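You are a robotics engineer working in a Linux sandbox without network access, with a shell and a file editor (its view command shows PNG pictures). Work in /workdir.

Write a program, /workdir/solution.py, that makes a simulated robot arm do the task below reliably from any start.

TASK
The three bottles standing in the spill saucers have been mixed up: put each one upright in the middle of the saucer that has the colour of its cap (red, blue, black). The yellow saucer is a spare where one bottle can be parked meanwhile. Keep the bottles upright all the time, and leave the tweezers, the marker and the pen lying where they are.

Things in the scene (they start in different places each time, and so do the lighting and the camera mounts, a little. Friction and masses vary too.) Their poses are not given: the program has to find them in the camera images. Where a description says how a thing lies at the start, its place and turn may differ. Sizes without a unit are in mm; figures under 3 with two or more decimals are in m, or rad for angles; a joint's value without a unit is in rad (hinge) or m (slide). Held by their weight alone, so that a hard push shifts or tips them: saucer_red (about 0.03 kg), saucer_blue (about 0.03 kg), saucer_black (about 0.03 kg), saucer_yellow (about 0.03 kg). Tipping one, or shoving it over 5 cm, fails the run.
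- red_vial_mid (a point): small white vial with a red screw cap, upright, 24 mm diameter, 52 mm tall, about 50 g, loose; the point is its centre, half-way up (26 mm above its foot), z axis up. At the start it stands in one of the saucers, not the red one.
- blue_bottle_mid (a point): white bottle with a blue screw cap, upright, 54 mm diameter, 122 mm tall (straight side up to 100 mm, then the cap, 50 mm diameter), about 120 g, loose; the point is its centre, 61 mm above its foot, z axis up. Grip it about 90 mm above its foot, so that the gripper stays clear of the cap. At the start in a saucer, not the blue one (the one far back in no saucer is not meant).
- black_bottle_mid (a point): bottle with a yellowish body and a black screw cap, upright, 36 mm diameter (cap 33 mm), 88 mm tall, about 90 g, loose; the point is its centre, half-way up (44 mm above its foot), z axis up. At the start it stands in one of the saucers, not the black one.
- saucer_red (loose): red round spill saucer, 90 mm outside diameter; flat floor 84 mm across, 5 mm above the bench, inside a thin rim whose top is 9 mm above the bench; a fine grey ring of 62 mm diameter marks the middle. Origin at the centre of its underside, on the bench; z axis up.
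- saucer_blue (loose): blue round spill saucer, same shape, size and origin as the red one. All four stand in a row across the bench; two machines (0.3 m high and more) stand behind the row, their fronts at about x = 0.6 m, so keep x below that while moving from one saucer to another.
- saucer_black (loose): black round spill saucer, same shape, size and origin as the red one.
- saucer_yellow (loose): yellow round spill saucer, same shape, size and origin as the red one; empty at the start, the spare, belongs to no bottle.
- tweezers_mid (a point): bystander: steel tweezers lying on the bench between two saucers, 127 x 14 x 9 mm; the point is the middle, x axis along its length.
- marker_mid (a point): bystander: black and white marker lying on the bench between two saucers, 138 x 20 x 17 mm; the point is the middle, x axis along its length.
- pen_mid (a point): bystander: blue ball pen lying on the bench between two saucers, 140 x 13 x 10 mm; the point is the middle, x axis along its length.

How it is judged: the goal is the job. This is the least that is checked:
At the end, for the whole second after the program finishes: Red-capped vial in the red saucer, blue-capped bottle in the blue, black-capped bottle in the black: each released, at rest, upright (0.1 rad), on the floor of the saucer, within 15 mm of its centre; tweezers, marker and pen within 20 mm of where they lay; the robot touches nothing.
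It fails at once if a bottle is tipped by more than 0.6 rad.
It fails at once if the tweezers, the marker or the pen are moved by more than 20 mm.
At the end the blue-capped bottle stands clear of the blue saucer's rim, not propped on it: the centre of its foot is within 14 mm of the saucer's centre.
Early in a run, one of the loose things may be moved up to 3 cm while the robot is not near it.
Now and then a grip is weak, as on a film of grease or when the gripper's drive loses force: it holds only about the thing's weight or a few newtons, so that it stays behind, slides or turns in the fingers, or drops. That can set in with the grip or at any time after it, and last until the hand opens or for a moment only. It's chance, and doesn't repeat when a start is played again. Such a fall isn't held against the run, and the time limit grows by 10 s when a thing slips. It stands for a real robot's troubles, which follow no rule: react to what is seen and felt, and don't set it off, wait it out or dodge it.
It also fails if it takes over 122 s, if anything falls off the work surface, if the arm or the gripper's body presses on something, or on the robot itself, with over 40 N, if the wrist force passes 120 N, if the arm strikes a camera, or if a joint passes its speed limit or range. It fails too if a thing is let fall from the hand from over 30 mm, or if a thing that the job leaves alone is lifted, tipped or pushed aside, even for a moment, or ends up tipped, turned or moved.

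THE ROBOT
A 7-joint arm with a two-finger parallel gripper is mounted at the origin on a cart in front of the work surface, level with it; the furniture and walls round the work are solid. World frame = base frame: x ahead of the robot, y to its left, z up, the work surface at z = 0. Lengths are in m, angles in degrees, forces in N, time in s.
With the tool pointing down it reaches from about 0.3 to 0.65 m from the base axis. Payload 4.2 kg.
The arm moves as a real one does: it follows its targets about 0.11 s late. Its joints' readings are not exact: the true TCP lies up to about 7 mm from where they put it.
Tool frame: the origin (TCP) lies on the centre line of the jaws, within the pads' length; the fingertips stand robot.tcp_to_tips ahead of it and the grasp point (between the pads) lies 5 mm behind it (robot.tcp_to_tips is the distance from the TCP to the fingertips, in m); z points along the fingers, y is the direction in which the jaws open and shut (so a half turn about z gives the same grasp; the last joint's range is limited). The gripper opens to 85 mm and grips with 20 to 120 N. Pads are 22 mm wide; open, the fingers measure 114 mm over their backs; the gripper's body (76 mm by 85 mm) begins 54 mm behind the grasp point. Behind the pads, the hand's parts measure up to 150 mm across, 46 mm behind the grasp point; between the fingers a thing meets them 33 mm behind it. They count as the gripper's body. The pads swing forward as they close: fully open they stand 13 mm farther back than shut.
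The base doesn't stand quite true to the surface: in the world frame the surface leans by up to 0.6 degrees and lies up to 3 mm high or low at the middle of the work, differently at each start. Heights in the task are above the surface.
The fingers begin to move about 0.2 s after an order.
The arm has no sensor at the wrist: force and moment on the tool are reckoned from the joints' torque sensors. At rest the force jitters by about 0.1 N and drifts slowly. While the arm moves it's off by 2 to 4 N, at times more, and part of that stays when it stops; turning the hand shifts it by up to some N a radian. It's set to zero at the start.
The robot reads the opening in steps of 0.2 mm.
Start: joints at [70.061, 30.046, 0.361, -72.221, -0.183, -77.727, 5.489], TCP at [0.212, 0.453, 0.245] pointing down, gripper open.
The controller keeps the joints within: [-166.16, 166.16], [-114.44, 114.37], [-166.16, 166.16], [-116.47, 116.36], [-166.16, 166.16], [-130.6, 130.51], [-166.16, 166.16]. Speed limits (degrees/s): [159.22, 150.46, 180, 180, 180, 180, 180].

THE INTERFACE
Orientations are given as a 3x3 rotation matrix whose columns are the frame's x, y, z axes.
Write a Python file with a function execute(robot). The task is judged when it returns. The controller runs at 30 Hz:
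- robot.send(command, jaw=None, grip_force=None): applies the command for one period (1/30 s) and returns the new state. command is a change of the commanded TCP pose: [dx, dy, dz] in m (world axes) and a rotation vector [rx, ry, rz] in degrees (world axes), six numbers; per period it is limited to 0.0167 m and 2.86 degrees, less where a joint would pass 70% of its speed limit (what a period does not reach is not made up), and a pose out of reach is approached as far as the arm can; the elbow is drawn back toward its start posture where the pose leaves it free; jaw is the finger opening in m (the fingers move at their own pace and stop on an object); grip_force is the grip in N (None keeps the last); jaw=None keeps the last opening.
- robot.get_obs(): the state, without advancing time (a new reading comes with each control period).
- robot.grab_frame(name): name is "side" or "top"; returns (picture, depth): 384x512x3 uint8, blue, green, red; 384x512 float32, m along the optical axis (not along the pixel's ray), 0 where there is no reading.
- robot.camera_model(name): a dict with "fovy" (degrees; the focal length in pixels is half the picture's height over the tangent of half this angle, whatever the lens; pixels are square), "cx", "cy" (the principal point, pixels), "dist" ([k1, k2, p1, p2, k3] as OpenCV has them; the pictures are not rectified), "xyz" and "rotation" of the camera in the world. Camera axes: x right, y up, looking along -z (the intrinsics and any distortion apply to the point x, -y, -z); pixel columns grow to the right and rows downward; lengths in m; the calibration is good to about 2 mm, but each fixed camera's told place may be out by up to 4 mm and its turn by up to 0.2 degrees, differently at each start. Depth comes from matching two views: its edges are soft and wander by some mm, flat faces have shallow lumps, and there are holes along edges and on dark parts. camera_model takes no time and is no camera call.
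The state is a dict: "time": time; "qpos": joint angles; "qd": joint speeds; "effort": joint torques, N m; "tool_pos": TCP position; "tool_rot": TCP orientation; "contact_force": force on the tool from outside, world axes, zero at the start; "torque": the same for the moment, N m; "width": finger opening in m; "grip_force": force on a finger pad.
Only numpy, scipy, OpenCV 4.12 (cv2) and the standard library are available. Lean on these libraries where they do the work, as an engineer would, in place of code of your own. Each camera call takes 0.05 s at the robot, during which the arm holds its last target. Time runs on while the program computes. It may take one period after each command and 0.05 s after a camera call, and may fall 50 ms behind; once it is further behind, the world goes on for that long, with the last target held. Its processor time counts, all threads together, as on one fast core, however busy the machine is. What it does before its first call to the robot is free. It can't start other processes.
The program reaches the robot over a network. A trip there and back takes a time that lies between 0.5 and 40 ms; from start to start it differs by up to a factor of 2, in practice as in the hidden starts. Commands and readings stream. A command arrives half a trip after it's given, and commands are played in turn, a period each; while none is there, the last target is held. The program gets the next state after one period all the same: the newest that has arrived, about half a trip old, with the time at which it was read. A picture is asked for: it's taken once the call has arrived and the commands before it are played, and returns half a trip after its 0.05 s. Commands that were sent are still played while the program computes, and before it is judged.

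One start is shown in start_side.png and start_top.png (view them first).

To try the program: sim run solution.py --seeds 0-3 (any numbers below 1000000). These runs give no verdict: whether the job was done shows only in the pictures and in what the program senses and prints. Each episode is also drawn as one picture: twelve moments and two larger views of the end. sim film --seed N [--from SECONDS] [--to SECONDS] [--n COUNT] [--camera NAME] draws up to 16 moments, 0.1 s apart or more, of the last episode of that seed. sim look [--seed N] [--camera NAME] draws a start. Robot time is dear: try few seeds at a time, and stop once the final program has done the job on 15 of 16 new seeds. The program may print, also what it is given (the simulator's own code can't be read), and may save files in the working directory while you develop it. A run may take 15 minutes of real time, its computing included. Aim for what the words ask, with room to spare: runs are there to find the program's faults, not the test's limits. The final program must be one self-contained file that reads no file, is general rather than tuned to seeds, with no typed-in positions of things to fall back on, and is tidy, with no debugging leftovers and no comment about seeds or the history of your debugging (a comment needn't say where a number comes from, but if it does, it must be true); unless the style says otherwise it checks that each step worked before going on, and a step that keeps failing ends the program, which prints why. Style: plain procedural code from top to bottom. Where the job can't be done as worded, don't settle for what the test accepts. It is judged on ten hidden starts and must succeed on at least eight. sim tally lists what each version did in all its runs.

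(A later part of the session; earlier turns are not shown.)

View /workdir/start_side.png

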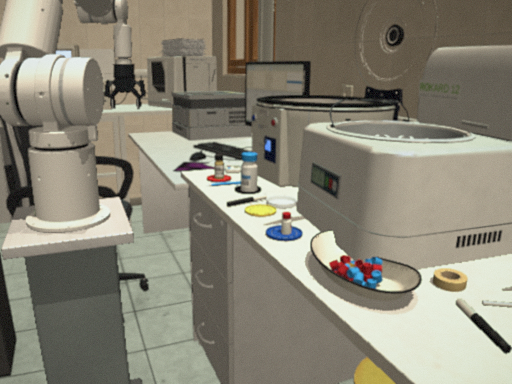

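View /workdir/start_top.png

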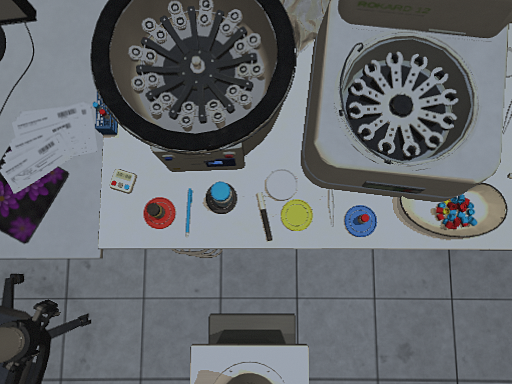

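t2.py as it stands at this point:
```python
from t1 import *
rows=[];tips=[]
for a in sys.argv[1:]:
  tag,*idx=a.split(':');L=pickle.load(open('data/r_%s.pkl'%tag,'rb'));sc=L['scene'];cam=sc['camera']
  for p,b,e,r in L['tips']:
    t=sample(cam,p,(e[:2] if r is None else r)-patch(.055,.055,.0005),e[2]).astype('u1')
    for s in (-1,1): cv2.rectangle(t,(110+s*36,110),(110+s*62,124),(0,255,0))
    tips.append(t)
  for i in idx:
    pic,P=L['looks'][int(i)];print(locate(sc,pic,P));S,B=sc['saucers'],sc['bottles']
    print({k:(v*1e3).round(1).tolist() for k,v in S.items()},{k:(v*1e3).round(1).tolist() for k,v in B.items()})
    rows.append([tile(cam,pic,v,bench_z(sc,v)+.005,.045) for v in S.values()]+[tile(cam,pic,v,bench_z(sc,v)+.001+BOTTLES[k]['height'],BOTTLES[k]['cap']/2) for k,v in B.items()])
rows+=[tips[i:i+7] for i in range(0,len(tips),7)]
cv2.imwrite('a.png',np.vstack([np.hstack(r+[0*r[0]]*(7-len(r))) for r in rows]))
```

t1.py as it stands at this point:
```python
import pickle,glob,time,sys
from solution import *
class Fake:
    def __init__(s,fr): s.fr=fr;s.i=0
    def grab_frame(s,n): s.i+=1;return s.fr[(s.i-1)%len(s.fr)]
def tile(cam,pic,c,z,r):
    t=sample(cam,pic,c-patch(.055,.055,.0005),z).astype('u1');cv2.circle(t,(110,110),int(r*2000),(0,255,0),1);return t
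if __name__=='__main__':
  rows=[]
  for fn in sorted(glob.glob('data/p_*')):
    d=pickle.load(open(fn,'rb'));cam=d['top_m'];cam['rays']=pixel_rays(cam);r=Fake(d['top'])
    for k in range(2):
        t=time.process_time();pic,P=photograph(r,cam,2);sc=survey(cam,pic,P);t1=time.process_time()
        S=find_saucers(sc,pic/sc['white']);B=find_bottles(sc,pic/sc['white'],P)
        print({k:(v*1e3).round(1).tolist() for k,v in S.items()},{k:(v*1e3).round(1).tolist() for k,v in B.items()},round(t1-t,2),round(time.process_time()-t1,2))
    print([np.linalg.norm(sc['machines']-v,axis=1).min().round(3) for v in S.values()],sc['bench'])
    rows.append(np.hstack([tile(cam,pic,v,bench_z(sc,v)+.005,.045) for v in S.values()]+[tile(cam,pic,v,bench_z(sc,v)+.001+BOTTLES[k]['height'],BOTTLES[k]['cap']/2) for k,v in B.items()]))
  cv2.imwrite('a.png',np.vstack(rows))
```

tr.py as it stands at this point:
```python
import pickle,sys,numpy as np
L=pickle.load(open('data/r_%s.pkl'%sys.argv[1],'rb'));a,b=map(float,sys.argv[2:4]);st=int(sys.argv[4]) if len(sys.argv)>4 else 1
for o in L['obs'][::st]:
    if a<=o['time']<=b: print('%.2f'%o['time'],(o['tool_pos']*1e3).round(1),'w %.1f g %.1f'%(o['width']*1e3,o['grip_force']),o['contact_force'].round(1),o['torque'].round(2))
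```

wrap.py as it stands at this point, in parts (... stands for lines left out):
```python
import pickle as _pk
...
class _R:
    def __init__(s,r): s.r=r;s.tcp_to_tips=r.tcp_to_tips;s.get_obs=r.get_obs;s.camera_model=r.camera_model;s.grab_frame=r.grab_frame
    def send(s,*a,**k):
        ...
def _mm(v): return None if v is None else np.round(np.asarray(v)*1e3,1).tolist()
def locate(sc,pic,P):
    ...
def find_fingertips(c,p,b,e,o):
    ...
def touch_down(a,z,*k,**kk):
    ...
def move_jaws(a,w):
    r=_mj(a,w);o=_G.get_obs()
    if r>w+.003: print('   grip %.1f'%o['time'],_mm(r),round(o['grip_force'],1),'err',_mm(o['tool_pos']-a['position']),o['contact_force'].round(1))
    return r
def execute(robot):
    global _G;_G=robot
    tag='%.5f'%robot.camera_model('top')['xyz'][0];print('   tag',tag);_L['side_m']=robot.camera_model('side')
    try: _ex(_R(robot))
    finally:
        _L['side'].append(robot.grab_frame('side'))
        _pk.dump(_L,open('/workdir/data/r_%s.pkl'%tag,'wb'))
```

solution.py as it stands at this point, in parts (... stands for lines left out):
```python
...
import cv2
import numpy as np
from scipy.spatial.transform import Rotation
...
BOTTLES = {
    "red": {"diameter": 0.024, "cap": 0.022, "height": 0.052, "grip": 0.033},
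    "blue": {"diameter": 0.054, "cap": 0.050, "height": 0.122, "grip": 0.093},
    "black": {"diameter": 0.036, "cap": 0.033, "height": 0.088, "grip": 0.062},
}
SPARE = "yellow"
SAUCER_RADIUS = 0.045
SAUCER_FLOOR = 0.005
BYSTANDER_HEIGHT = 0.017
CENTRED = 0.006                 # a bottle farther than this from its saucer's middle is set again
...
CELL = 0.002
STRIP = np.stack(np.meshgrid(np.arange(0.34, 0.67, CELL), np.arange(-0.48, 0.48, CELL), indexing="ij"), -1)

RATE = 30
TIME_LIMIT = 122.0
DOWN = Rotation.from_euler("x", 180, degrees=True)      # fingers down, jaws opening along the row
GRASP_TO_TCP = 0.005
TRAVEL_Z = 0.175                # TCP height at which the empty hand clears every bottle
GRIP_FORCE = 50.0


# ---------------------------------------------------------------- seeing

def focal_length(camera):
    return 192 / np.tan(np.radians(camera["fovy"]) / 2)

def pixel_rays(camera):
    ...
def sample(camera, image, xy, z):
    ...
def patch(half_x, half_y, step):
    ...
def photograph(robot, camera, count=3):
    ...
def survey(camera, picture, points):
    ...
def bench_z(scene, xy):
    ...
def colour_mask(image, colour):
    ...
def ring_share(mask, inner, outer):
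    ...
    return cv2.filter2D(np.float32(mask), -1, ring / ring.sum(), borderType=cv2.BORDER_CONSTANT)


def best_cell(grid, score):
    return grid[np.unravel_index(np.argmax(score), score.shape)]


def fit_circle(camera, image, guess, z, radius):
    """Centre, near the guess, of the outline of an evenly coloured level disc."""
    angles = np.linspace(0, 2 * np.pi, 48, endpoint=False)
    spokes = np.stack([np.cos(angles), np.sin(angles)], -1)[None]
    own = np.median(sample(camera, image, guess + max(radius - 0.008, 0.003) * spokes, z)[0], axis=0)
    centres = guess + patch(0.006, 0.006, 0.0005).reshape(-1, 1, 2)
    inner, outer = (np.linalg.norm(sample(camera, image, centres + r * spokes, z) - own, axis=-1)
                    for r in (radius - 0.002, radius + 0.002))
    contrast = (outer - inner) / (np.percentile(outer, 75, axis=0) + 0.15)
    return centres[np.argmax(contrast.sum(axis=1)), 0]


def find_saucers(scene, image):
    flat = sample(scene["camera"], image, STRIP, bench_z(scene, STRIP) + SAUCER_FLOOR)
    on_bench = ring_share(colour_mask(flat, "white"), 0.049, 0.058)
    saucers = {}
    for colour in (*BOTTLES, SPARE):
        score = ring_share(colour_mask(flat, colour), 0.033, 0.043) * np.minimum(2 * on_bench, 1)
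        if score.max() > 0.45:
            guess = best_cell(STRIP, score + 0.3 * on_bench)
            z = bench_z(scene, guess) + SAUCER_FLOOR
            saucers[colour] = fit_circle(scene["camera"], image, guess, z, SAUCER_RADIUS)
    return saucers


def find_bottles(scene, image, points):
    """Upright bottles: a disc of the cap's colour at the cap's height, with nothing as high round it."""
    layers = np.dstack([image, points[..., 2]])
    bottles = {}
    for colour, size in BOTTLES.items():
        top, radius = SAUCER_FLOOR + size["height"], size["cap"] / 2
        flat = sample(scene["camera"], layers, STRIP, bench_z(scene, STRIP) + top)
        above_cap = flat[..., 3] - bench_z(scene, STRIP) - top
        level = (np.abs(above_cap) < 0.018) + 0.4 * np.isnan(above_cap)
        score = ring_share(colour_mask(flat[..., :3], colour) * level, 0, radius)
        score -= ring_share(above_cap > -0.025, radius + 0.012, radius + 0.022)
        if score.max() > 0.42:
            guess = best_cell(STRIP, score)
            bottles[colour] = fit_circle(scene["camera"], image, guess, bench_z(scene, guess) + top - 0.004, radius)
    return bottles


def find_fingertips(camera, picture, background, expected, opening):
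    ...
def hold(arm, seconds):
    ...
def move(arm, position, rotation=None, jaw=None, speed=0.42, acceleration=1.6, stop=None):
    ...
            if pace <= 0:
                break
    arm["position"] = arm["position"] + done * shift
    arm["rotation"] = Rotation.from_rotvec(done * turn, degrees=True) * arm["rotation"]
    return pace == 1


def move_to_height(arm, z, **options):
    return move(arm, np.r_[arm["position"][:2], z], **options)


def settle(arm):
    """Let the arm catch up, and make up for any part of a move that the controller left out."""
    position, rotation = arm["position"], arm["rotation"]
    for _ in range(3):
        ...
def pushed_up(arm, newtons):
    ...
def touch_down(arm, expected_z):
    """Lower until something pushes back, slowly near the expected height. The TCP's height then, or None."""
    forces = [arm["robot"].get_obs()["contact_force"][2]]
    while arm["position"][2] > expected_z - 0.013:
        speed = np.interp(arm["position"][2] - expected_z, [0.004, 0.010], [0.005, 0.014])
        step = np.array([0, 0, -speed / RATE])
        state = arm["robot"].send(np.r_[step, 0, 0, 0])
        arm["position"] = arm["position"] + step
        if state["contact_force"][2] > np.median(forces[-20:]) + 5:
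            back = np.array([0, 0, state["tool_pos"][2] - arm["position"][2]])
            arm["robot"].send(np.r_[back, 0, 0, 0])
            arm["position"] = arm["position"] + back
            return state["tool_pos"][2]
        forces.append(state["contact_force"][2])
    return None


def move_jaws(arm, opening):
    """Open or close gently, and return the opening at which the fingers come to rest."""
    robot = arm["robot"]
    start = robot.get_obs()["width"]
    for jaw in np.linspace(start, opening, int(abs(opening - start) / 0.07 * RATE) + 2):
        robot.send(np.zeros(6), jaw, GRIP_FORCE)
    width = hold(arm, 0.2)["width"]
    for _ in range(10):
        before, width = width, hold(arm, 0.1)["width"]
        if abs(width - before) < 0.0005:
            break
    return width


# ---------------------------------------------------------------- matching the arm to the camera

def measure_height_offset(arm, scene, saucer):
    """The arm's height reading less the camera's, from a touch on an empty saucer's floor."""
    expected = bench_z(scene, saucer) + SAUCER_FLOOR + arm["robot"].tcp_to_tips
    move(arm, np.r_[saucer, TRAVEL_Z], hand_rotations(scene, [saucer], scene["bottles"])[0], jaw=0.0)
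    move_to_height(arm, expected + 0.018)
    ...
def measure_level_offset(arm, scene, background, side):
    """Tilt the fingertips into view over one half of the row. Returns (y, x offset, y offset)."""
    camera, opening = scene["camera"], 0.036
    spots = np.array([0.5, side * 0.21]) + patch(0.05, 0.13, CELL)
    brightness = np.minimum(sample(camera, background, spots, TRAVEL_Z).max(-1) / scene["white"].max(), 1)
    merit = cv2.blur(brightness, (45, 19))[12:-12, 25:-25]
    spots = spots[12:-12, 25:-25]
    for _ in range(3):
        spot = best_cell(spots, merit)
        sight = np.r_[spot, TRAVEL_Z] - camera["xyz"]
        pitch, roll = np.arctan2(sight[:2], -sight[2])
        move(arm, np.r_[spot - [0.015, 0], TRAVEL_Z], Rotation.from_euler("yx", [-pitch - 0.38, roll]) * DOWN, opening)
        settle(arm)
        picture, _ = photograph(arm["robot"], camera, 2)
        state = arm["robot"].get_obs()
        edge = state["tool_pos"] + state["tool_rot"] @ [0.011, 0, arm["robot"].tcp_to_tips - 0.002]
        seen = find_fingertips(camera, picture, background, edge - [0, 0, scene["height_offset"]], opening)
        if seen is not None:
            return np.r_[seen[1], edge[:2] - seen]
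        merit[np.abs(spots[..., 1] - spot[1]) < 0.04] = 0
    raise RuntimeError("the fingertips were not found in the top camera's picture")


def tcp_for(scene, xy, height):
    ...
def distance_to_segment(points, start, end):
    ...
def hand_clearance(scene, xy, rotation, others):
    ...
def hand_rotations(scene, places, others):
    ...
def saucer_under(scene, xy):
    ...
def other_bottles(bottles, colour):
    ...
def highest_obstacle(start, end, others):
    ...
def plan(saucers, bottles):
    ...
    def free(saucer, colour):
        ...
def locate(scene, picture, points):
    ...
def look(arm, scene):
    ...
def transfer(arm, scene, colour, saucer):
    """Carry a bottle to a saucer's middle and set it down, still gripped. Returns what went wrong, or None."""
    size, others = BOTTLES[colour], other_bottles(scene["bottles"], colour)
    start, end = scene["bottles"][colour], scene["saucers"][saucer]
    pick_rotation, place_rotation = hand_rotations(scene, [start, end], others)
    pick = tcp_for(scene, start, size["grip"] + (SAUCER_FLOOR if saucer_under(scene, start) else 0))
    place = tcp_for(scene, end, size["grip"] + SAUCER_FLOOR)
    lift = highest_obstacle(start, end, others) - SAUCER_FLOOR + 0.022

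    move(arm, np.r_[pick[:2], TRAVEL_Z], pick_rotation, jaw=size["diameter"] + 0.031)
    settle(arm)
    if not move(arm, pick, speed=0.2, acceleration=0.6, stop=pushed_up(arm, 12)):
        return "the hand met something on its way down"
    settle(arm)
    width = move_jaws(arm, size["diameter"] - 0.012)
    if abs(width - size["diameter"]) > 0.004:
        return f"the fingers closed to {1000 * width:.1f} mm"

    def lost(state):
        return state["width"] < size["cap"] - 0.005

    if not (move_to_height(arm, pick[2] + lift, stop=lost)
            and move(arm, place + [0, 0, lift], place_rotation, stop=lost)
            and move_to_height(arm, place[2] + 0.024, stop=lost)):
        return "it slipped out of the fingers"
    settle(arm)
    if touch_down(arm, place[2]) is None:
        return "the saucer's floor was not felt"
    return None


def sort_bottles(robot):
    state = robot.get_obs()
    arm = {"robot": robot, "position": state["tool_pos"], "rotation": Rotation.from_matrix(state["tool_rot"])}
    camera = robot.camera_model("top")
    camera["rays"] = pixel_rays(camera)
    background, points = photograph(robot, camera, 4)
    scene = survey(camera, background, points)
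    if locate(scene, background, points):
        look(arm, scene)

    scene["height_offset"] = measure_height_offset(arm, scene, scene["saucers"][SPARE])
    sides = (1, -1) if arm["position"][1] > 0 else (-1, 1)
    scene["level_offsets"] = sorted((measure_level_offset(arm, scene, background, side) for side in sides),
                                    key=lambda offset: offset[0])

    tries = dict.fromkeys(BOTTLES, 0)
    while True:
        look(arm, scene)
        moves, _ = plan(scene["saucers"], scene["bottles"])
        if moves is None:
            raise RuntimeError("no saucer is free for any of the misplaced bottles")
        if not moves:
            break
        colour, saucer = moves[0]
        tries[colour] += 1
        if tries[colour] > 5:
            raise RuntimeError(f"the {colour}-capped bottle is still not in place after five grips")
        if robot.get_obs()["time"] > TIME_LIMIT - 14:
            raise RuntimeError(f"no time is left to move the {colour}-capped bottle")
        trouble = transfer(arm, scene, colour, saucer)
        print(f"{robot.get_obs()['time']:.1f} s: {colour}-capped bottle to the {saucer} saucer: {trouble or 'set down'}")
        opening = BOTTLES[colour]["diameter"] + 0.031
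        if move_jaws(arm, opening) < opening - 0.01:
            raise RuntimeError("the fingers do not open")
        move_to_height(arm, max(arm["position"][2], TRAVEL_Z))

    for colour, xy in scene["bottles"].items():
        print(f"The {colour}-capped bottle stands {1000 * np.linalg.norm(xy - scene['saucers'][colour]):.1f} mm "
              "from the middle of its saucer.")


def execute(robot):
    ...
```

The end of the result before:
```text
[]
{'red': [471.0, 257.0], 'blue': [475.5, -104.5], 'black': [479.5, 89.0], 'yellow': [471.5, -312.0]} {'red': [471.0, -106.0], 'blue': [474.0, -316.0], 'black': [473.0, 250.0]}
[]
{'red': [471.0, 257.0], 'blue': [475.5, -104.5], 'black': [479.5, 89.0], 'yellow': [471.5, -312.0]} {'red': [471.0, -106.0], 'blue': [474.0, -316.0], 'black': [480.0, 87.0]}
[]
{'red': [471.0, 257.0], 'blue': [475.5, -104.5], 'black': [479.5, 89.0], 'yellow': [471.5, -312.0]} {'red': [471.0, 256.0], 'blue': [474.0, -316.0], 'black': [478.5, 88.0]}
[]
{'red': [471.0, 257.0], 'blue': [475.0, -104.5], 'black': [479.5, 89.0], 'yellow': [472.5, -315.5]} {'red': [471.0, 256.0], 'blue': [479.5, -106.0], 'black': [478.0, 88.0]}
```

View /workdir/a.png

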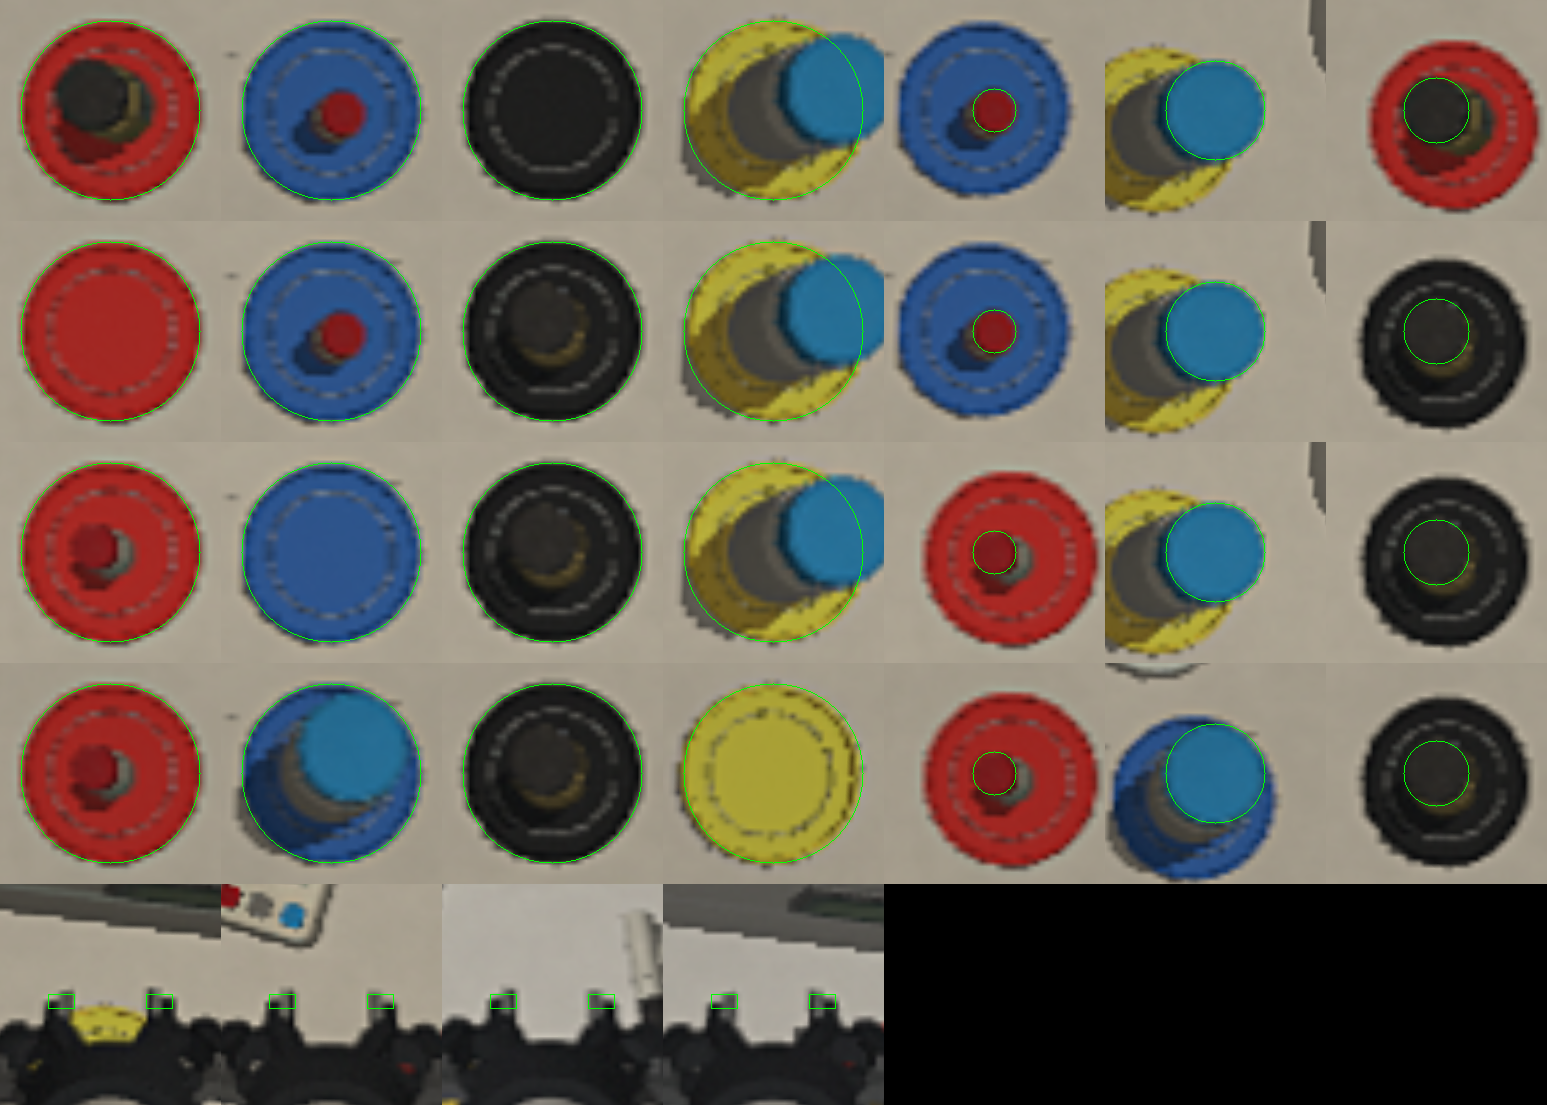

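```bash
cd /workdir; python3 - <<'E'
s=open('solution.py').read()
def rep(a,b):
    global s
    assert s.count(a)==1,a
    s=s.replace(a,b)
rep('''def fit_circle(camera, image, guess, z, radius):
    """Centre, near the guess, of the outline of an evenly coloured level disc."""
''','''def fit_circle(camera, image, colour, guess, z, radius):
    """Centre, near the guess, of the outline of an evenly coloured level disc."""
    if colour != "black":       # dividing by the brightness keeps shadows from making edges
        image = image / (cv2.transform(image, np.ones((1, 3)))[..., None] + 0.2)
''')
rep('image, guess, z, SAUCER_RADIUS','image, colour, guess, z, SAUCER_RADIUS')
rep('''            bottles[colour] = fit_circle(scene["camera"], image, guess, bench_z(scene, guess) + top - 0.004, radius)''',
'''            z = bench_z(scene, guess) + top - 0.004
            bottles[colour] = fit_circle(scene["camera"], image, colour, guess, z, radius)''')
rep('''def move_to_height(arm, z, **options):
    return move(arm, np.r_[arm["position"][:2], z], **options)
''','''def move_to_height(arm, z, stop=None):
    """Gentler than a free move, because the arm's path bows when it accelerates hard."""
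    return move(arm, np.r_[arm["position"][:2], z], acceleration=0.7, stop=stop)


def step_up(arm, rise, jaw=None, force=None):
    arm["position"] = arm["position"] + [0, 0, rise]
    return arm["robot"].send([0, 0, rise, 0, 0, 0], jaw, force)
''')
a=s.index('        step = np.array([0, 0, -speed');b=s.index('            return state["tool_pos"][2]')
s=s[:a]+'''        state = step_up(arm, -speed / RATE)
        if state["contact_force"][2] > np.median(forces[-20:]) + 5:
            step_up(arm, state["tool_pos"][2] - arm["position"][2])
'''+s[b:]
a=s.index('def move_jaws');b=s.index('# ---------------------------------------------------------------- matching')
s=s[:a]+'''def close_on(arm, diameter):
    """Close gently, then squeeze. The pads swing forward as they do, so the hand rises a little."""
    for jaw in np.arange(arm["robot"].get_obs()["width"], diameter - 0.016, -JAW_STEP):
        step_up(arm, 0.0002 if jaw < diameter + 0.006 else 0, jaw, LIGHT_FORCE)
    for force in np.linspace(LIGHT_FORCE, GRIP_FORCE, 6):
        state = step_up(arm, 0.0002, force=force)
    return state["width"]


def release(arm, opening):
    for jaw in np.arange(arm["robot"].get_obs()["width"], opening, JAW_STEP):
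        step_up(arm, 0, jaw)
    for _ in range(RATE):
        if step_up(arm, 0, opening)["width"] > opening - 0.003:
            return
    raise RuntimeError("the fingers do not open")


'''+s[b:]
rep('GRIP_FORCE = 50.0\n','LIGHT_FORCE, GRIP_FORCE = 20.0, 50.0\nJAW_STEP = 0.002                # change of the opening per period\nJAW_ROOM = 0.031                # the open jaws are this much wider than the bottle\n')
rep('jaw=size["diameter"] + 0.031','jaw=size["diameter"] + JAW_ROOM')
rep('''    width = move_jaws(arm, size["diameter"] - 0.012)
    if abs(width - size["diameter"]) > 0.004:''','''    width = close_on(arm, size["diameter"])
    if not -0.007 < width - size["diameter"] < 0.003:''')
rep('''        opening = BOTTLES[colour]["diameter"] + 0.031
        if move_jaws(arm, opening) < opening - 0.01:
            raise RuntimeError("the fingers do not open")
''','''        release(arm, BOTTLES[colour]["diameter"] + JAW_ROOM)
''')
rep('size["cap"] - 0.005','size["cap"] - 0.007')
rep('[0.011, 0, arm','[0.0095, 0, arm')
open('solution.py','w').write(s)
s=open('wrap.py').read()
s=s.replace('move_jaws','close_on').replace("if r>w+.003: print","_L['side'].append((o,w,_G.grab_frame('side')));print").replace("_L['side'].append(robot.grab_frame('side'))","pass")
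open('wrap.py','w').write(s)
E
python3 t2.py 0.38355:0:3:4:5:-1; python3 t1.py | grep -v float64 | sed -n '1~2p'; cat solution.py wrap.py > dev.py; sim run dev.py --seeds 2-5
```

```text
[]
{'red': [470.5, 256.5], 'blue': [474.5, -104.0], 'black': [479.5, 89.0], 'yellow': [471.5, -313.5]} {'red': [470.5, -106.0], 'blue': [478.5, 94.0], 'black': [474.0, 251.5]}
[]
{'red': [470.5, 256.5], 'blue': [474.5, -104.0], 'black': [479.5, 89.0], 'yellow': [472.0, -313.5]} {'red': [470.5, -106.0], 'blue': [473.5, -315.0], 'black': [473.0, 250.0]}
[]
{'red': [470.5, 256.5], 'blue': [474.5, -104.0], 'black': [479.5, 89.0], 'yellow': [472.0, -313.5]} {'red': [470.5, -106.0], 'blue': [473.5, -315.0], 'black': [480.0, 87.0]}
[]
{'red': [470.5, 256.5], 'blue': [474.5, -104.0], 'black': [479.5, 89.0], 'yellow': [472.0, -313.5]} {'red': [470.0, 254.5], 'blue': [473.5, -315.0], 'black': [478.5, 88.0]}
[]
{'red': [470.5, 256.5], 'blue': [474.5, -104.0], 'black': [479.5, 89.0], 'yellow': [472.0, -314.0]} {'red': [470.0, 254.5], 'blue': [479.0, -105.0], 'black': [478.0, 88.0]}
{'red': [492.5, -316.5], 'blue': [556.0, 72.5], 'black': [497.5, 284.5], 'yellow': [473.0, -138.5]} {'red': [554.0, 78.0], 'blue': [493.0, 277.5], 'black': [497.0, -315.5]} 0.02 0.1
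{'red': [533.5, 81.0], 'blue': [487.5, -136.0], 'black': [479.0, -350.5], 'yellow': [490.5, 291.0]} {'red': [488.0, -132.0], 'blue': [481.0, -356.5], 'black': [537.0, 82.5]} 0.01 0.1
{'red': [487.5, -321.5], 'blue': [484.5, 71.5], 'black': [555.0, 250.5], 'yellow': [490.5, -150.5]} {'red': [485.0, 68.0], 'blue': [550.5, 251.5], 'black': [486.0, -322.0]} 0.01 0.09
{'red': [475.5, -371.0], 'blue': [492.0, 61.0], 'black': [479.0, -106.5], 'yellow': [490.0, 342.0]} {'red': [492.5, 62.5], 'blue': [480.0, -104.0], 'black': [478.0, -370.0]} 0.01 0.09
{'red': [462.0, 195.5], 'blue': [491.0, -315.0], 'black': [496.0, 61.0], 'yellow': [470.0, -116.5]} {'red': [495.0, -317.0], 'blue': [493.0, 58.5], 'black': [467.5, 198.0]} 0.01 0.09
{'red': [470.5, 256.5], 'blue': [474.5, -104.0], 'black': [479.5, 89.0], 'yellow': [471.5, -313.5]} {'red': [470.5, -106.0], 'blue': [478.5, 94.0], 'black': [473.5, 251.5]} 0.02 0.09
seed 2: ran (99.7 s, 0.75 s of it while the program computed)
  peaks (forces smoothed over 0.04 s; joint_speed as a share of its limit): {'wrist_N': 43.74, 'joint_speed': 0.53}
  printed:
       tag 0.35427
       look 0.3 [] {'red': [533.5, 81.0], 'blue': [487.5, -136.0], 'black': [479.0, -350.5], 'yellow': [491.0, 291.5]} {'red': ('blue', [0.5, 4.0]), 'blue': ('black', [2.0, -6.0]), 'black': ('red', [3.5, 1.5])}
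       touch 5.3 0.6 w 0.0 xyerr [0.0, 0.1]
       tips [526.2, 205.0, 171.0] [-3.0, 4.5]
       tips [521.2, -260.1, 169.2] [0.0, 3.0]
       look 11.9 [] {'red': [533.5, 81.0], 'blue': [487.5, -136.0], 'black': [479.0, -350.5], 'yellow': [491.5, 291.5]} {'red': ('blue', [0.5, 4.0]), 'blue': ('black', [2.0, -6.0]), 'black': ('red', [3.0, 1.5])}
       grip 15.6 33.5 47.7 err [0.1, 0.2, -2.3] [-1.9  3.9 22.8]
       touch 20.2 1.1 w 33.3 xyerr [0.8, -0.5]
    20.2 s: black-capped bottle to the yellow saucer: set down
       look 23.0 [] {'red': [533.5, 81.0], 'blue': [487.5, -136.0], 'black': [479.0, -350.5], 'yellow': [491.5, 291.5]} {'red': ('blue', [0.5, 4.0]), 'blue': ('black', [2.0, -6.0]), 'black': ('yellow', [1.0, 1.0])}
       grip 27.8 21.7 50.4 err [1.8, 0.1, -0.6] [-2.1 -1.7 -1.4]
       touch 32.7 -0.2 w 21.7 xyerr [0.2, 0.2]
    32.7 s: red-capped bottle to the red saucer: set down
       look 35.9 [] {'red': [533.5, 81.0], 'blue': [487.5, -136.0], 'black': [479.0, -350.5], 'yellow': [491.5, 291.5]} {'red': ('red', [1.5, -0.5]), 'blue': ('black', [2.0, -6.0]), 'black': ('yellow', [1.5, 0.5])}
       grip 40.3 49.9 53.4 err [1.6, -0.7, -0.4] [-0.1 -0.6 -1.6]
       touch 45.1 -0.1 w 49.9 xyerr [0.2, 0.0]
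    45.1 s: blue-capped bottle to the blue saucer: set down
       look 48.0 [] {'red': [533.5, 81.0], 'blue': [487.5, -136.0], 'black': [479.0, -350.5], 'yellow': [491.5, 291.5]} {'red': ('red', [1.5, -0.5]), 'blue': ('blue', [1.0, -1.5]), 'black': ('yellow', [1.0, 1.0])}
       grip 52.3 33.3 51.3 err [1.2, 1.1, -1.0] [-0.1 -0.3 -1.1]
       touch 59.8 2.4 w 33.3 xyerr [0.1, 0.1]
    59.8 s: black-capped bottle to the black saucer: set down
       look 63.3 [] {'red': [533.5, 81.0], 'blue': [487.5, -136.0], 'black': [479.0, -350.5], 'yellow': [491.5, 291.5]} {'red': ('red', [1.5, -0.5]), 'blue': ('blue', [1.0, -1.0]), 'black': ('black', [3.0, -6.0])}
       grip 67.7 33.5 47.4 err [-0.4, -0.9, -1.3] [-1.5  1.7 24.7]
       touch 71.6 2.2 w 33.3 xyerr [0.0, 0.4]
    71.6 s: black-capped bottle to the black saucer: set down
       look 75.1 [] {'red': [533.5, 81.0], 'blue': [487.5, -136.0], 'black': [479.0, -350.5], 'yellow': [491.5, 291.5]} {'red': ('red', [1.5, -0.5]), 'blue': ('blue', [1.0, -1.0]), 'black': ('black', [-7.5, 3.0])}
       grip 79.5 33.5 47.4 err [-0.2, -0.9, -1.4] [-0.7  2.4 24.1]
       touch 83.4 2.2 w 33.3 xyerr [-0.2, -1.3]
    83.4 s: black-capped bottle to the black saucer: set down
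       look 86.9 [] {'red': [533.5, 81.0], 'blue': [487.5, -136.0], 'black': [479.0, -350.5], 'yellow': [491.5, 291.5]} {'red': ('red', [1.5, 0.0]), 'blue': ('blue', [1.0, -1.0]), 'black': ('black', [9.0, -3.5])}
       grip 90.9 33.5 46.9 err [0.3, -0.5, -1.6] [-4.6 -1.4 29.9]
       touch 94.8 2.0 w 33.3 xyerr [-0.4, -1.5]
    94.8 s: black-capped bottle to the black saucer: set down
       look 98.3 [] {'red': [533.5, 81.0], 'blue': [487.5, -136.0], 'black': [479.0, -350.5], 'yellow': [491.5, 291.5]} {'red': ('red', [1.5, -0.5]), 'blue': ('blue', [1.0, -1.0]), 'black': ('black', [-3.0, -7.5])}
    Stopped: the black-capped bottle is still not in place after five grips.
seed 3: ran (64.81 s, 0.54 s of it while the program computed)
  peaks (forces smoothed over 0.04 s; joint_speed as a share of its limit): {'wrist_N': 53.75, 'joint_speed': 0.46}
  printed:
       tag 0.35842
       look 0.3 [] {'red': [488.0, -322.0], 'blue': [484.5, 71.5], 'black': [555.0, 250.5], 'yellow': [490.5, -150.5]} {'red': ('blue', [0.5, -3.5]), 'blue': ('black', [-4.5, 1.0]), 'black': ('red', [-2.5, -0.5])}
       touch 6.1 4.0 w 0.0 xyerr [0.2, 0.2]
       tips [478.2, -148.9, 167.5] [1.5, 9.0]
       tips [472.1, 293.0, 164.2] [-2.5, 7.0]
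       look 12.5 [] {'red': [488.0, -322.0], 'blue': [484.5, 71.5], 'black': [555.0, 250.5], 'yellow': [490.5, -151.0]} {'red': ('blue', [0.5, -3.5]), 'blue': ('black', [-4.0, 1.5]), 'black': ('red', [-2.5, -0.5])}
       grip 16.5 21.7 50.5 err [1.6, 0.5, -0.3] [-1.  -2.  -2.1]
       touch 21.0 1.4 w 21.7 xyerr [0.1, 0.2]
    21.0 s: red-capped bottle to the yellow saucer: set down
       look 24.1 [] {'red': [488.0, -322.0], 'blue': [484.5, 71.5], 'black': [555.0, 250.5], 'yellow': [490.5, -151.0]} {'red': ('yellow', [-1.0, 0.5]), 'blue': ('black', [-4.0, 1.5]), 'black': ('red', [-2.5, -0.5])}
       grip 28.3 50.6 47.9 err [0.4, 0.4, -1.9] [-5.  -2.1 20.3]
       touch 33.0 -0.1 w 50.2 xyerr [0.1, 0.2]
    33.0 s: blue-capped bottle to the blue saucer: set down
       look 35.7 [] {'red': [488.0, -322.0], 'blue': [484.5, 71.5], 'black': [555.5, 251.5], 'yellow': [490.5, -151.0]} {'red': ('yellow', [-1.0, 0.5]), 'blue': ('blue', [-2.5, -1.0]), 'black': ('red', [-2.5, -0.5])}
       grip 40.2 33.3 51.0 err [1.7, -0.5, -0.3] [-0.8 -1.5 -3.3]
       touch 47.3 2.7 w 33.3 xyerr [0.4, 0.2]
    47.3 s: black-capped bottle to the black saucer: set down
       look 50.4 [] {'red': [488.0, -322.0], 'blue': [484.5, 71.5], 'black': [555.5, 251.5], 'yellow': [490.5, -151.0]} {'red': ('yellow', [-1.0, 0.5]), 'blue': ('blue', [-2.5, -1.0]), 'black': ('black', [4.5, 2.5])}
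       grip 55.2 21.7 50.3 err [1.7, 0.1, -0.8] [ 0.1 -0.4 -3.7]
       touch 59.9 -0.5 w 21.7 xyerr [0.2, 0.2]
    59.9 s: red-capped bottle to the red saucer: set down
       look 63.4 [] {'red': [488.0, -322.0], 'blue': [484.5, 71.5], 'black': [555.5, 251.5], 'yellow': [490.5, -151.0]} {'red': ('red', [1.0, 2.0]), 'blue': ('blue', [-2.5, -1.0]), 'black': ('black', [4.5, 2.5])}
    The red-capped bottle stands 2.2 mm from the middle of its saucer.
    The blue-capped bottle stands 2.7 mm from the middle of its saucer.
    The black-capped bottle stands 5.1 mm from the middle of its saucer.
seed 4: ran (61.77 s, 0.52 s of it while the program computed)
  peaks (forces smoothed over 0.04 s; joint_speed as a share of its limit): {'wrist_N': 51.51, 'joint_speed': 0.44}
  printed:
       tag 0.38202
       look 0.3 [] {'red': [462.0, 195.5], 'blue': [491.0, -315.5], 'black': [496.0, 61.0], 'yellow': [470.0, -116.5]} {'red': ('blue', [4.0, -1.5]), 'blue': ('black', [-3.5, -2.5]), 'black': ('red', [5.0, 2.5])}
       touch 6.0 3.5 w 0.0 xyerr [0.2, 0.1]
       tips [515.5, -148.5, 167.2] [9.0, 4.5]
       tips [524.9, 133.9, 166.5] [5.0, 4.5]
       look 11.6 [] {'red': [462.0, 195.5], 'blue': [491.0, -315.5], 'black': [496.0, 61.0], 'yellow': [470.0, -117.0]} {'red': ('blue', [4.0, -1.5]), 'blue': ('black', [-3.0, -2.5]), 'black': ('red', [5.0, 3.0])}
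       grip 16.5 21.7 50.5 err [1.4, -0.4, -0.3] [ 0.5  2.6 -0.1]
       touch 20.9 1.9 w 21.7 xyerr [0.3, 0.8]
    20.9 s: red-capped bottle to the yellow saucer: set down
       look 23.8 [] {'red': [462.0, 195.5], 'blue': [491.0, -315.5], 'black': [496.0, 61.0], 'yellow': [470.0, -117.0]} {'red': ('yellow', [-0.5, 1.0]), 'blue': ('black', [-3.0, -2.5]), 'black': ('red', [5.0, 3.0])}
       grip 27.1 50.2 44.6 err [-0.1, 0.0, -2.7] [-1.8  9.  41.5]
       touch 33.0 1.2 w 49.5 xyerr [0.1, 0.1]
    33.0 s: blue-capped bottle to the blue saucer: set down
       look 36.3 [] {'red': [462.0, 195.5], 'blue': [491.0, -315.5], 'black': [496.0, 61.0], 'yellow': [470.0, -117.0]} {'red': ('yellow', [-0.5, 1.0]), 'blue': ('blue', [-0.5, 1.5]), 'black': ('red', [5.0, 3.0])}
       grip 40.2 33.7 39.3 err [0.6, 0.6, -1.2] [ 1.3  3.1 -0.7]
       touch 44.6 0.6 w 34.4 xyerr [0.3, 0.1]
    44.6 s: black-capped bottle to the black saucer: set down
       look 47.6 [] {'red': [461.5, 195.5], 'blue': [491.0, -315.5], 'black': [496.0, 61.0], 'yellow': [470.0, -117.0]} {'red': ('yellow', [-0.5, 1.0]), 'blue': ('blue', [-0.5, 1.5]), 'black': ('black', [-3.0, -1.0])}
       grip 51.4 21.7 50.5 err [0.5, 0.9, -2.9] [1.6 2.9 0.1]
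       touch 57.5 0.7 w 21.7 xyerr [0.3, 0.1]
    57.5 s: red-capped bottle to the red saucer: set down
       look 60.4 [] {'red': [461.5, 195.5], 'blue': [491.0, -315.5], 'black': [496.0, 61.0], 'yellow': [470.0, -117.0]} {'red': ('red', [1.0, -0.5]), 'blue': ('blue', [-0.5, 1.5]), 'black': ('black', [-3.0, -1.0])}
    The red-capped bottle stands 1.1 mm from the middle of its saucer.
    The blue-capped bottle stands 1.6 mm from the middle of its saucer.
    The black-capped bottle stands 3.2 mm from the middle of its saucer.
seed 5: ran (66.35 s, 0.53 s of it while the program computed)
  peaks (forces smoothed over 0.04 s; joint_speed as a share of its limit): {'wrist_N': 49.85, 'joint_speed': 0.46}
  printed:
       tag 0.34804
       look 0.3 [] {'red': [492.5, -316.5], 'blue': [556.0, 72.5], 'black': [497.5, 284.5], 'yellow': [473.0, -138.5]} {'red': ('blue', [-2.0, 5.5]), 'blue': ('black', [-4.5, -7.0]), 'black': ('red', [4.5, 1.0])}
       touch 6.1 3.8 w 0.0 xyerr [0.2, 0.3]
       tips [516.2, -147.4, 167.2] [5.5, 5.0]
       tips [486.7, 292.3, 165.2] [-3.5, 5.5]
       look 12.5 [] {'red': [492.5, -316.5], 'blue': [556.0, 72.5], 'black': [497.5, 284.5], 'yellow': [473.5, -138.5]} {'red': ('blue', [-2.0, 5.5]), 'blue': ('black', [-4.5, -7.0]), 'black': ('red', [5.0, 1.5])}
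       grip 16.7 21.9 50.3 err [1.5, 0.5, -0.3] [ 2.2 -0.3 -0.6]
       touch 22.1 -2.9 w 21.9 xyerr [0.4, 0.7]
    22.1 s: red-capped bottle to the yellow saucer: set down
       look 25.1 [] {'red': [492.5, -316.5], 'blue': [556.0, 72.5], 'black': [497.5, 284.5], 'yellow': [473.5, -138.5]} {'red': ('yellow', [1.0, 1.0]), 'blue': ('black', [-4.5, -7.0]), 'black': ('red', [5.0, 1.5])}
       grip 29.3 49.7 53.2 err [1.0, 1.0, -1.3] [ 2.7 -0.7 -0.5]
       touch 33.8 1.2 w 49.7 xyerr [0.2, 0.1]
    33.8 s: blue-capped bottle to the blue saucer: set down
       look 36.9 [] {'red': [492.5, -316.5], 'blue': [556.0, 72.5], 'black': [497.5, 284.5], 'yellow': [473.5, -138.5]} {'red': ('yellow', [1.0, 1.0]), 'blue': ('blue', [1.0, -1.0]), 'black': ('red', [5.0, 1.5])}
       grip 41.4 33.5 51.1 err [1.5, -0.5, -0.7] [ 2.2 -0.5 -1.2]
       touch 49.0 0.6 w 33.5 xyerr [0.4, 0.2]
    49.0 s: black-capped bottle to the black saucer: set down
       look 51.9 [] {'red': [492.5, -316.5], 'blue': [556.0, 72.5], 'black': [497.5, 284.5], 'yellow': [473.5, -138.5]} {'red': ('yellow', [1.0, 1.0]), 'blue': ('blue', [1.0, -1.0]), 'black': ('black', [-7.0, 1.5])}
       grip 56.7 21.9 50.4 err [1.7, 0.2, -0.8] [ 3.  -1.2 -0.6]
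       touch 61.4 -0.1 w 21.9 xyerr [0.2, 0.2]
    61.4 s: red-capped bottle to the red saucer: set down
       look 65.0 [] {'red': [492.5, -316.5], 'blue': [556.0, 72.5], 'black': [497.5, 284.5], 'yellow': [473.5, -138.5]} {'red': ('red', [2.0, 1.5]), 'blue': ('blue', [1.0, -1.0]), 'black': ('black', [2.5, 3.5])}
    The red-capped bottle stands 2.5 mm from the middle of its saucer.
    The blue-capped bottle stands 1.4 mm from the middle of its saucer.
    The black-capped bottle stands 4.3 mm from the middle of its saucer.
seed 2 drawn, picture: /workdir/pics/film_14_2.png
seed 3 drawn, picture: /workdir/pics/film_14_3.png
seed 4 drawn, picture: /workdir/pics/film_14_4.png
seed 5 drawn, picture: /workdir/pics/film_14_5.png
4 run
```

```bash
cd /workdir; cat > t3.py <<'E'
from t1 import *
T=[]
for a in sys.argv[1:]:
  tag,*idx=a.split(':');L=pickle.load(open('data/r_%s.pkl'%tag,'rb'));sc=L['scene'];cam=sc['camera']
  for i in idx:
    pic,P=L['looks'][int(i)];locate(sc,pic,P);v=sc['bottles']['black'];z=bench_z(sc,v)+.089
    print(tag,i,((v-sc['saucers'][saucer_under(sc,v)])*1e3).round(1))
    h=cv2.applyColorMap(np.clip(np.nan_to_num(P[...,2]-z+.09)/.11*255,0,255).astype('u1'),cv2.COLORMAP_TURBO);h[np.isnan(P[...,2])]=0
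    T.append(np.vstack([tile(cam,np.minimum(pic*3,255),v,z,.0165),tile(cam,h,v,z,.0165)]))
T+=[0*T[0]]*(-len(T)%7)
cv2.imwrite('a.png',np.vstack([np.hstack(T[i:i+7]) for i in range(0,len(T),7)]))
E
python3 t3.py 0.35427:1:2:5:6:7:8 0.35842:1:4:5 0.38202:5 0.34804:1:4:5 0.38355:-1
cat > pk.py <<'E'
import pickle,sys,numpy as np
from scipy.signal import find_peaks
for t in sys.argv[1:]:
    O=pickle.load(open('data/r_%s.pkl'%t,'rb'))['obs'];f=np.array([np.linalg.norm(o['contact_force']) for o in O])
    print(t,[(round(O[i]['time'],1),int(f[i])) for i in find_peaks(f,12,distance=20)[0]])
E
python3 pk.py 0.35427 0.35842 0.38202 0.34804; python3 tr.py 0.38202 26.5 27.4; python3 tr.py 0.38202 39.8 45 4
```

View /workdir/a.png

```text
0.35427 1 [3.  1.5]
0.35427 2 [1. 1.]
0.35427 5 [ 3. -6.]
0.35427 6 [-7.5  3. ]
0.35427 7 [ 9.  -3.5]
0.35427 8 [-3.  -7.5]
0.35842 1 [-2.5 -0.5]
0.35842 4 [4.5 2.5]
0.35842 5 [4.5 2.5]
0.38202 5 [-3. -1.]
0.34804 1 [5.  1.5]
0.34804 4 [-7.   1.5]
0.34804 5 [2.5 3.5]
0.38355 -1 [-1.5 -1. ]
0.35427 [(5.5, 46), (15.6, 23), (32.9, 17), (45.2, 12), (60.0, 17), (67.9, 26), (71.8, 14), (79.5, 24), (83.5, 12), (90.9, 30), (95.0, 14)]
0.35842 [(6.3, 57), (21.2, 17), (28.2, 22), (33.0, 14), (60.0, 14)]
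0.38202 [(6.2, 54), (21.0, 20), (27.1, 42), (33.2, 12), (51.3, 12), (57.5, 18)]
0.34804 [(6.3, 52), (22.3, 26), (49.0, 12), (61.6, 16)]
26.52 [499.5  63.3  98.8] w 77.5 g 0.0 [ 0.7  3.2 -0.3] [ 0.5  -0.14 -0.12]
26.55 [499.4  63.3  98.6] w 75.5 g 0.0 [1.2 3.3 0.7] [ 0.47 -0.15 -0.11]
26.58 [499.3  63.2  98.4] w 73.6 g 0.0 [1.6 3.1 0.7] [ 0.43 -0.2  -0.09]
26.62 [499.1  63.2  98.2] w 71.6 g 0.0 [0.7 3.5 1.3] [ 0.48 -0.07 -0.13]
26.65 [499.1  63.2  98.1] w 69.5 g 0.0 [0.9 3.4 0.5] [ 0.49 -0.11 -0.13]
26.68 [499.   63.2  98. ] w 67.5 g 0.0 [0.3 3.8 0.5] [ 0.55 -0.02 -0.17]
26.72 [499.   63.2  97.9] w 65.4 g 0.0 [0.2 3.6 0.8] [ 0.53 -0.01 -0.16]
26.75 [498.9  63.2  97.9] w 63.6 g 0.0 [0.2 3.8 0.7] [ 0.55 -0.01 -0.17]
26.78 [499.   63.1  98. ] w 61.6 g 0.0 [0.4 3.8 0.6] [ 0.56 -0.02 -0.17]
26.82 [498.9  63.2  98. ] w 59.5 g 0.0 [0.3 3.9 0.8] [ 0.58 -0.02 -0.17]
26.85 [498.9  63.1  98. ] w 57.5 g 0.0 [0.3 4.1 0.6] [ 0.58 -0.03 -0.18]
26.88 [498.9  63.1  98. ] w 55.6 g 0.0 [0.2 4.  0.8] [ 0.61 -0.   -0.19]
26.92 [498.8  63.1  98. ] w 53.6 g 0.1 [0.3 4.2 0.6] [ 0.61 -0.03 -0.19]
26.95 [498.9  63.1  98.1] w 51.8 g 14.8 [-1.   5.7 14.4] [ 0.89  0.29 -0.17]
26.98 [498.9  63.1  98.1] w 51.5 g 17.5 [-1.3  6.4 18.6] [ 1.07  0.35 -0.17]
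27.02 [498.9  63.1  98.2] w 51.1 g 22.9 [-1.5  6.9 23.2] [ 1.15  0.42 -0.17]
27.05 [498.9  63.   98.2] w 50.8 g 28.3 [-1.8  7.5 28.3] [ 1.26  0.46 -0.16]
27.08 [498.9  63.1  98.2] w 50.6 g 33.7 [-1.8  8.3 33.3] [ 1.39  0.53 -0.16]
27.12 [498.9  63.   98.3] w 50.4 g 39.1 [-2.   8.7 37.1] [ 1.54  0.54 -0.18]
27.15 [498.9  63.   98.3] w 50.2 g 44.6 [-1.8  9.  41.5] [ 1.65  0.53 -0.16]
27.24 [499.   63.1  98.4] w 49.9 g 46.3 [-2.7  7.2 32.2] [ 1.37  0.78 -0.12]
27.27 [498.8  63.1  98.4] w 49.9 g 46.7 [ 0.4  7.3 30.6] [ 1.42  0.12 -0.12]
27.31 [498.8  63.1  98.4] w 49.9 g 47.0 [ 0.2  6.9 28.6] [ 1.33  0.16 -0.12]
27.34 [498.8  63.1  98.5] w 49.9 g 47.7 [ 1.4  6.9 25.3] [ 1.36 -0.06 -0.13]
27.38 [498.7  63.1  98.6] w 49.9 g 48.9 [ 3.5  6.8 17.9] [ 1.4  -0.51 -0.15]
39.86 [471.3 203.3  66.9] w 41.5 g 0.0 [1.  3.3 0. ] [ 0.49 -0.16 -0.12]
39.99 [472.1 203.7  67.6] w 34.7 g 20.0 [0.5 2.9 0.6] [ 0.44 -0.03 -0.12]
40.12 [472.3 203.9  68.1] w 33.7 g 39.3 [ 0.9  3.  -1. ] [ 0.47 -0.15 -0.11]
40.33 [471.2 203.3  68.9] w 34.4 g 22.9 [ 1.8  1.8 -1.2] [ 0.3  -0.29 -0.02]
40.46 [470.2 202.7  69.5] w 34.4 g 22.5 [ 1.   1.6 -2.3] [ 0.28 -0.2  -0.04]
40.59 [469.1 202.1  77.1] w 34.4 g 22.5 [ 1.4  3.5 -1.7] [ 0.53 -0.23 -0.11]
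40.73 [471.2 203.2  93.7] w 34.4 g 22.5 [ 1.5  2.7 -0.9] [ 0.43 -0.26 -0.08]
40.86 [472.7 204.  102.9] w 34.4 g 22.5 [ 1.1  1.9 -1.2] [ 0.33 -0.22 -0.05]
40.99 [472.4 203.3 103.1] w 34.4 g 22.5 [ 0.7  4.2 -0.9] [ 0.57 -0.13 -0.12]
41.12 [474.5 187.9 101.7] w 34.4 g 22.4 [0.6 5.3 0.2] [ 0.6  -0.07 -0.13]
41.26 [482.6 146.  100.7] w 34.4 g 22.4 [ 1.8  5.1 -1.2] [ 0.77 -0.3  -0.16]
41.39 [493.7  99.6 101.6] w 34.4 g 22.5 [ 1.5  1.9 -1.9] [ 0.42 -0.27 -0.1 ]
41.52 [498.6  70.7 101.7] w 34.4 g 22.5 [ 2.2  1.4 -0.2] [ 0.31 -0.29 -0.08]
41.66 [500.   66.2 102. ] w 34.4 g 22.4 [ 0.8  2.6 -0.2] [ 0.37 -0.13 -0.07]
41.79 [504.4  67.5  99.7] w 34.4 g 22.4 [ 1.9  2.3 -1.1] [ 0.34 -0.3  -0.03]
41.92 [504.5  66.5  93.2] w 34.4 g 22.4 [0.1 3.1 0.6] [ 0.42  0.07 -0.15]
42.06 [502.6  65.7  91. ] w 34.4 g 22.4 [0.2 3.4 0.4] [ 0.49  0.02 -0.15]
42.19 [502.9  65.3  90.7] w 34.4 g 22.4 [0.9 3.  0.7] [ 0.4  -0.08 -0.1 ]
42.33 [502.9  65.   89.3] w 34.4 g 22.4 [1.9 3.4 1.2] [ 0.45 -0.21 -0.09]
42.46 [502.5  64.5  86.7] w 34.4 g 22.4 [2.  1.9 0.1] [ 0.24 -0.27 -0.02]
42.59 [502.3  64.7  84.5] w 34.4 g 22.4 [1.1 2.3 1. ] [ 0.28 -0.08 -0.07]
42.73 [502.2  65.6  82.7] w 34.4 g 22.4 [2.4 2.5 0.2] [ 0.34 -0.31 -0.03]
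42.86 [502.1  65.8  80.9] w 34.4 g 22.4 [1.9 3.1 0.4] [ 0.43 -0.22 -0.07]
42.99 [502.1  65.7  79. ] w 34.4 g 22.4 [ 1.7  2.7 -0.5] [ 0.4  -0.26 -0.07]
43.12 [502.1  65.7  77.1] w 34.4 g 22.4 [ 2.3  2.5 -0.6] [ 0.37 -0.36 -0.03]
43.26 [502.1  65.7  75.3] w 34.4 g 22.4 [ 0.5  2.8 -1.2] [ 0.44 -0.11 -0.11]
43.39 [502.1  65.7  73.9] w 34.4 g 22.4 [ 1.2  3.2 -0.5] [ 0.47 -0.17 -0.11]
43.52 [502.1  65.7  72.8] w 34.4 g 22.4 [1.8 3.  0.4] [ 0.41 -0.23 -0.07]
43.66 [502.1  65.7  71.9] w 34.4 g 22.4 [0.8 3.8 0.7] [ 0.51 -0.07 -0.15]
43.79 [502.1  65.7  71.1] w 34.4 g 22.4 [ 1.2  3.  -0.3] [ 0.43 -0.17 -0.1 ]
43.92 [502.1  65.7  70.4] w 34.4 g 22.4 [ 1.8  3.1 -0.2] [ 0.43 -0.28 -0.07]
44.06 [502.1  65.7  69.8] w 34.4 g 22.4 [ 2.2  3.3 -0.8] [ 0.49 -0.35 -0.07]
44.19 [502.1  65.7  69.1] w 34.4 g 22.4 [ 2.1  3.  -0.5] [ 0.43 -0.31 -0.06]
44.33 [502.1  65.7  68.4] w 34.4 g 22.4 [ 0.4  3.8 -0.2] [ 0.55 -0.03 -0.16]
44.46 [502.1  65.7  67.8] w 34.4 g 22.4 [ 0.8  3.9 -0.5] [ 0.58 -0.11 -0.16]
44.59 [502.2  65.7  67.2] w 34.4 g 22.6 [0.7 3.2 4.6] [ 0.42  0.04 -0.12]
44.73 [502.2  65.7  66.9] w 34.4 g 22.4 [1.5 3.3 2.6] [ 0.43 -0.14 -0.11]
44.86 [502.3  65.7  67. ] w 34.0 g 34.3 [3.8 3.8 2.4] [ 0.49 -0.33 -0.11]
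44.99 [502.2  65.6  67. ] w 42.0 g 0.0 [0.6 3.9 0.7] [ 0.56 -0.06 -0.16]
```

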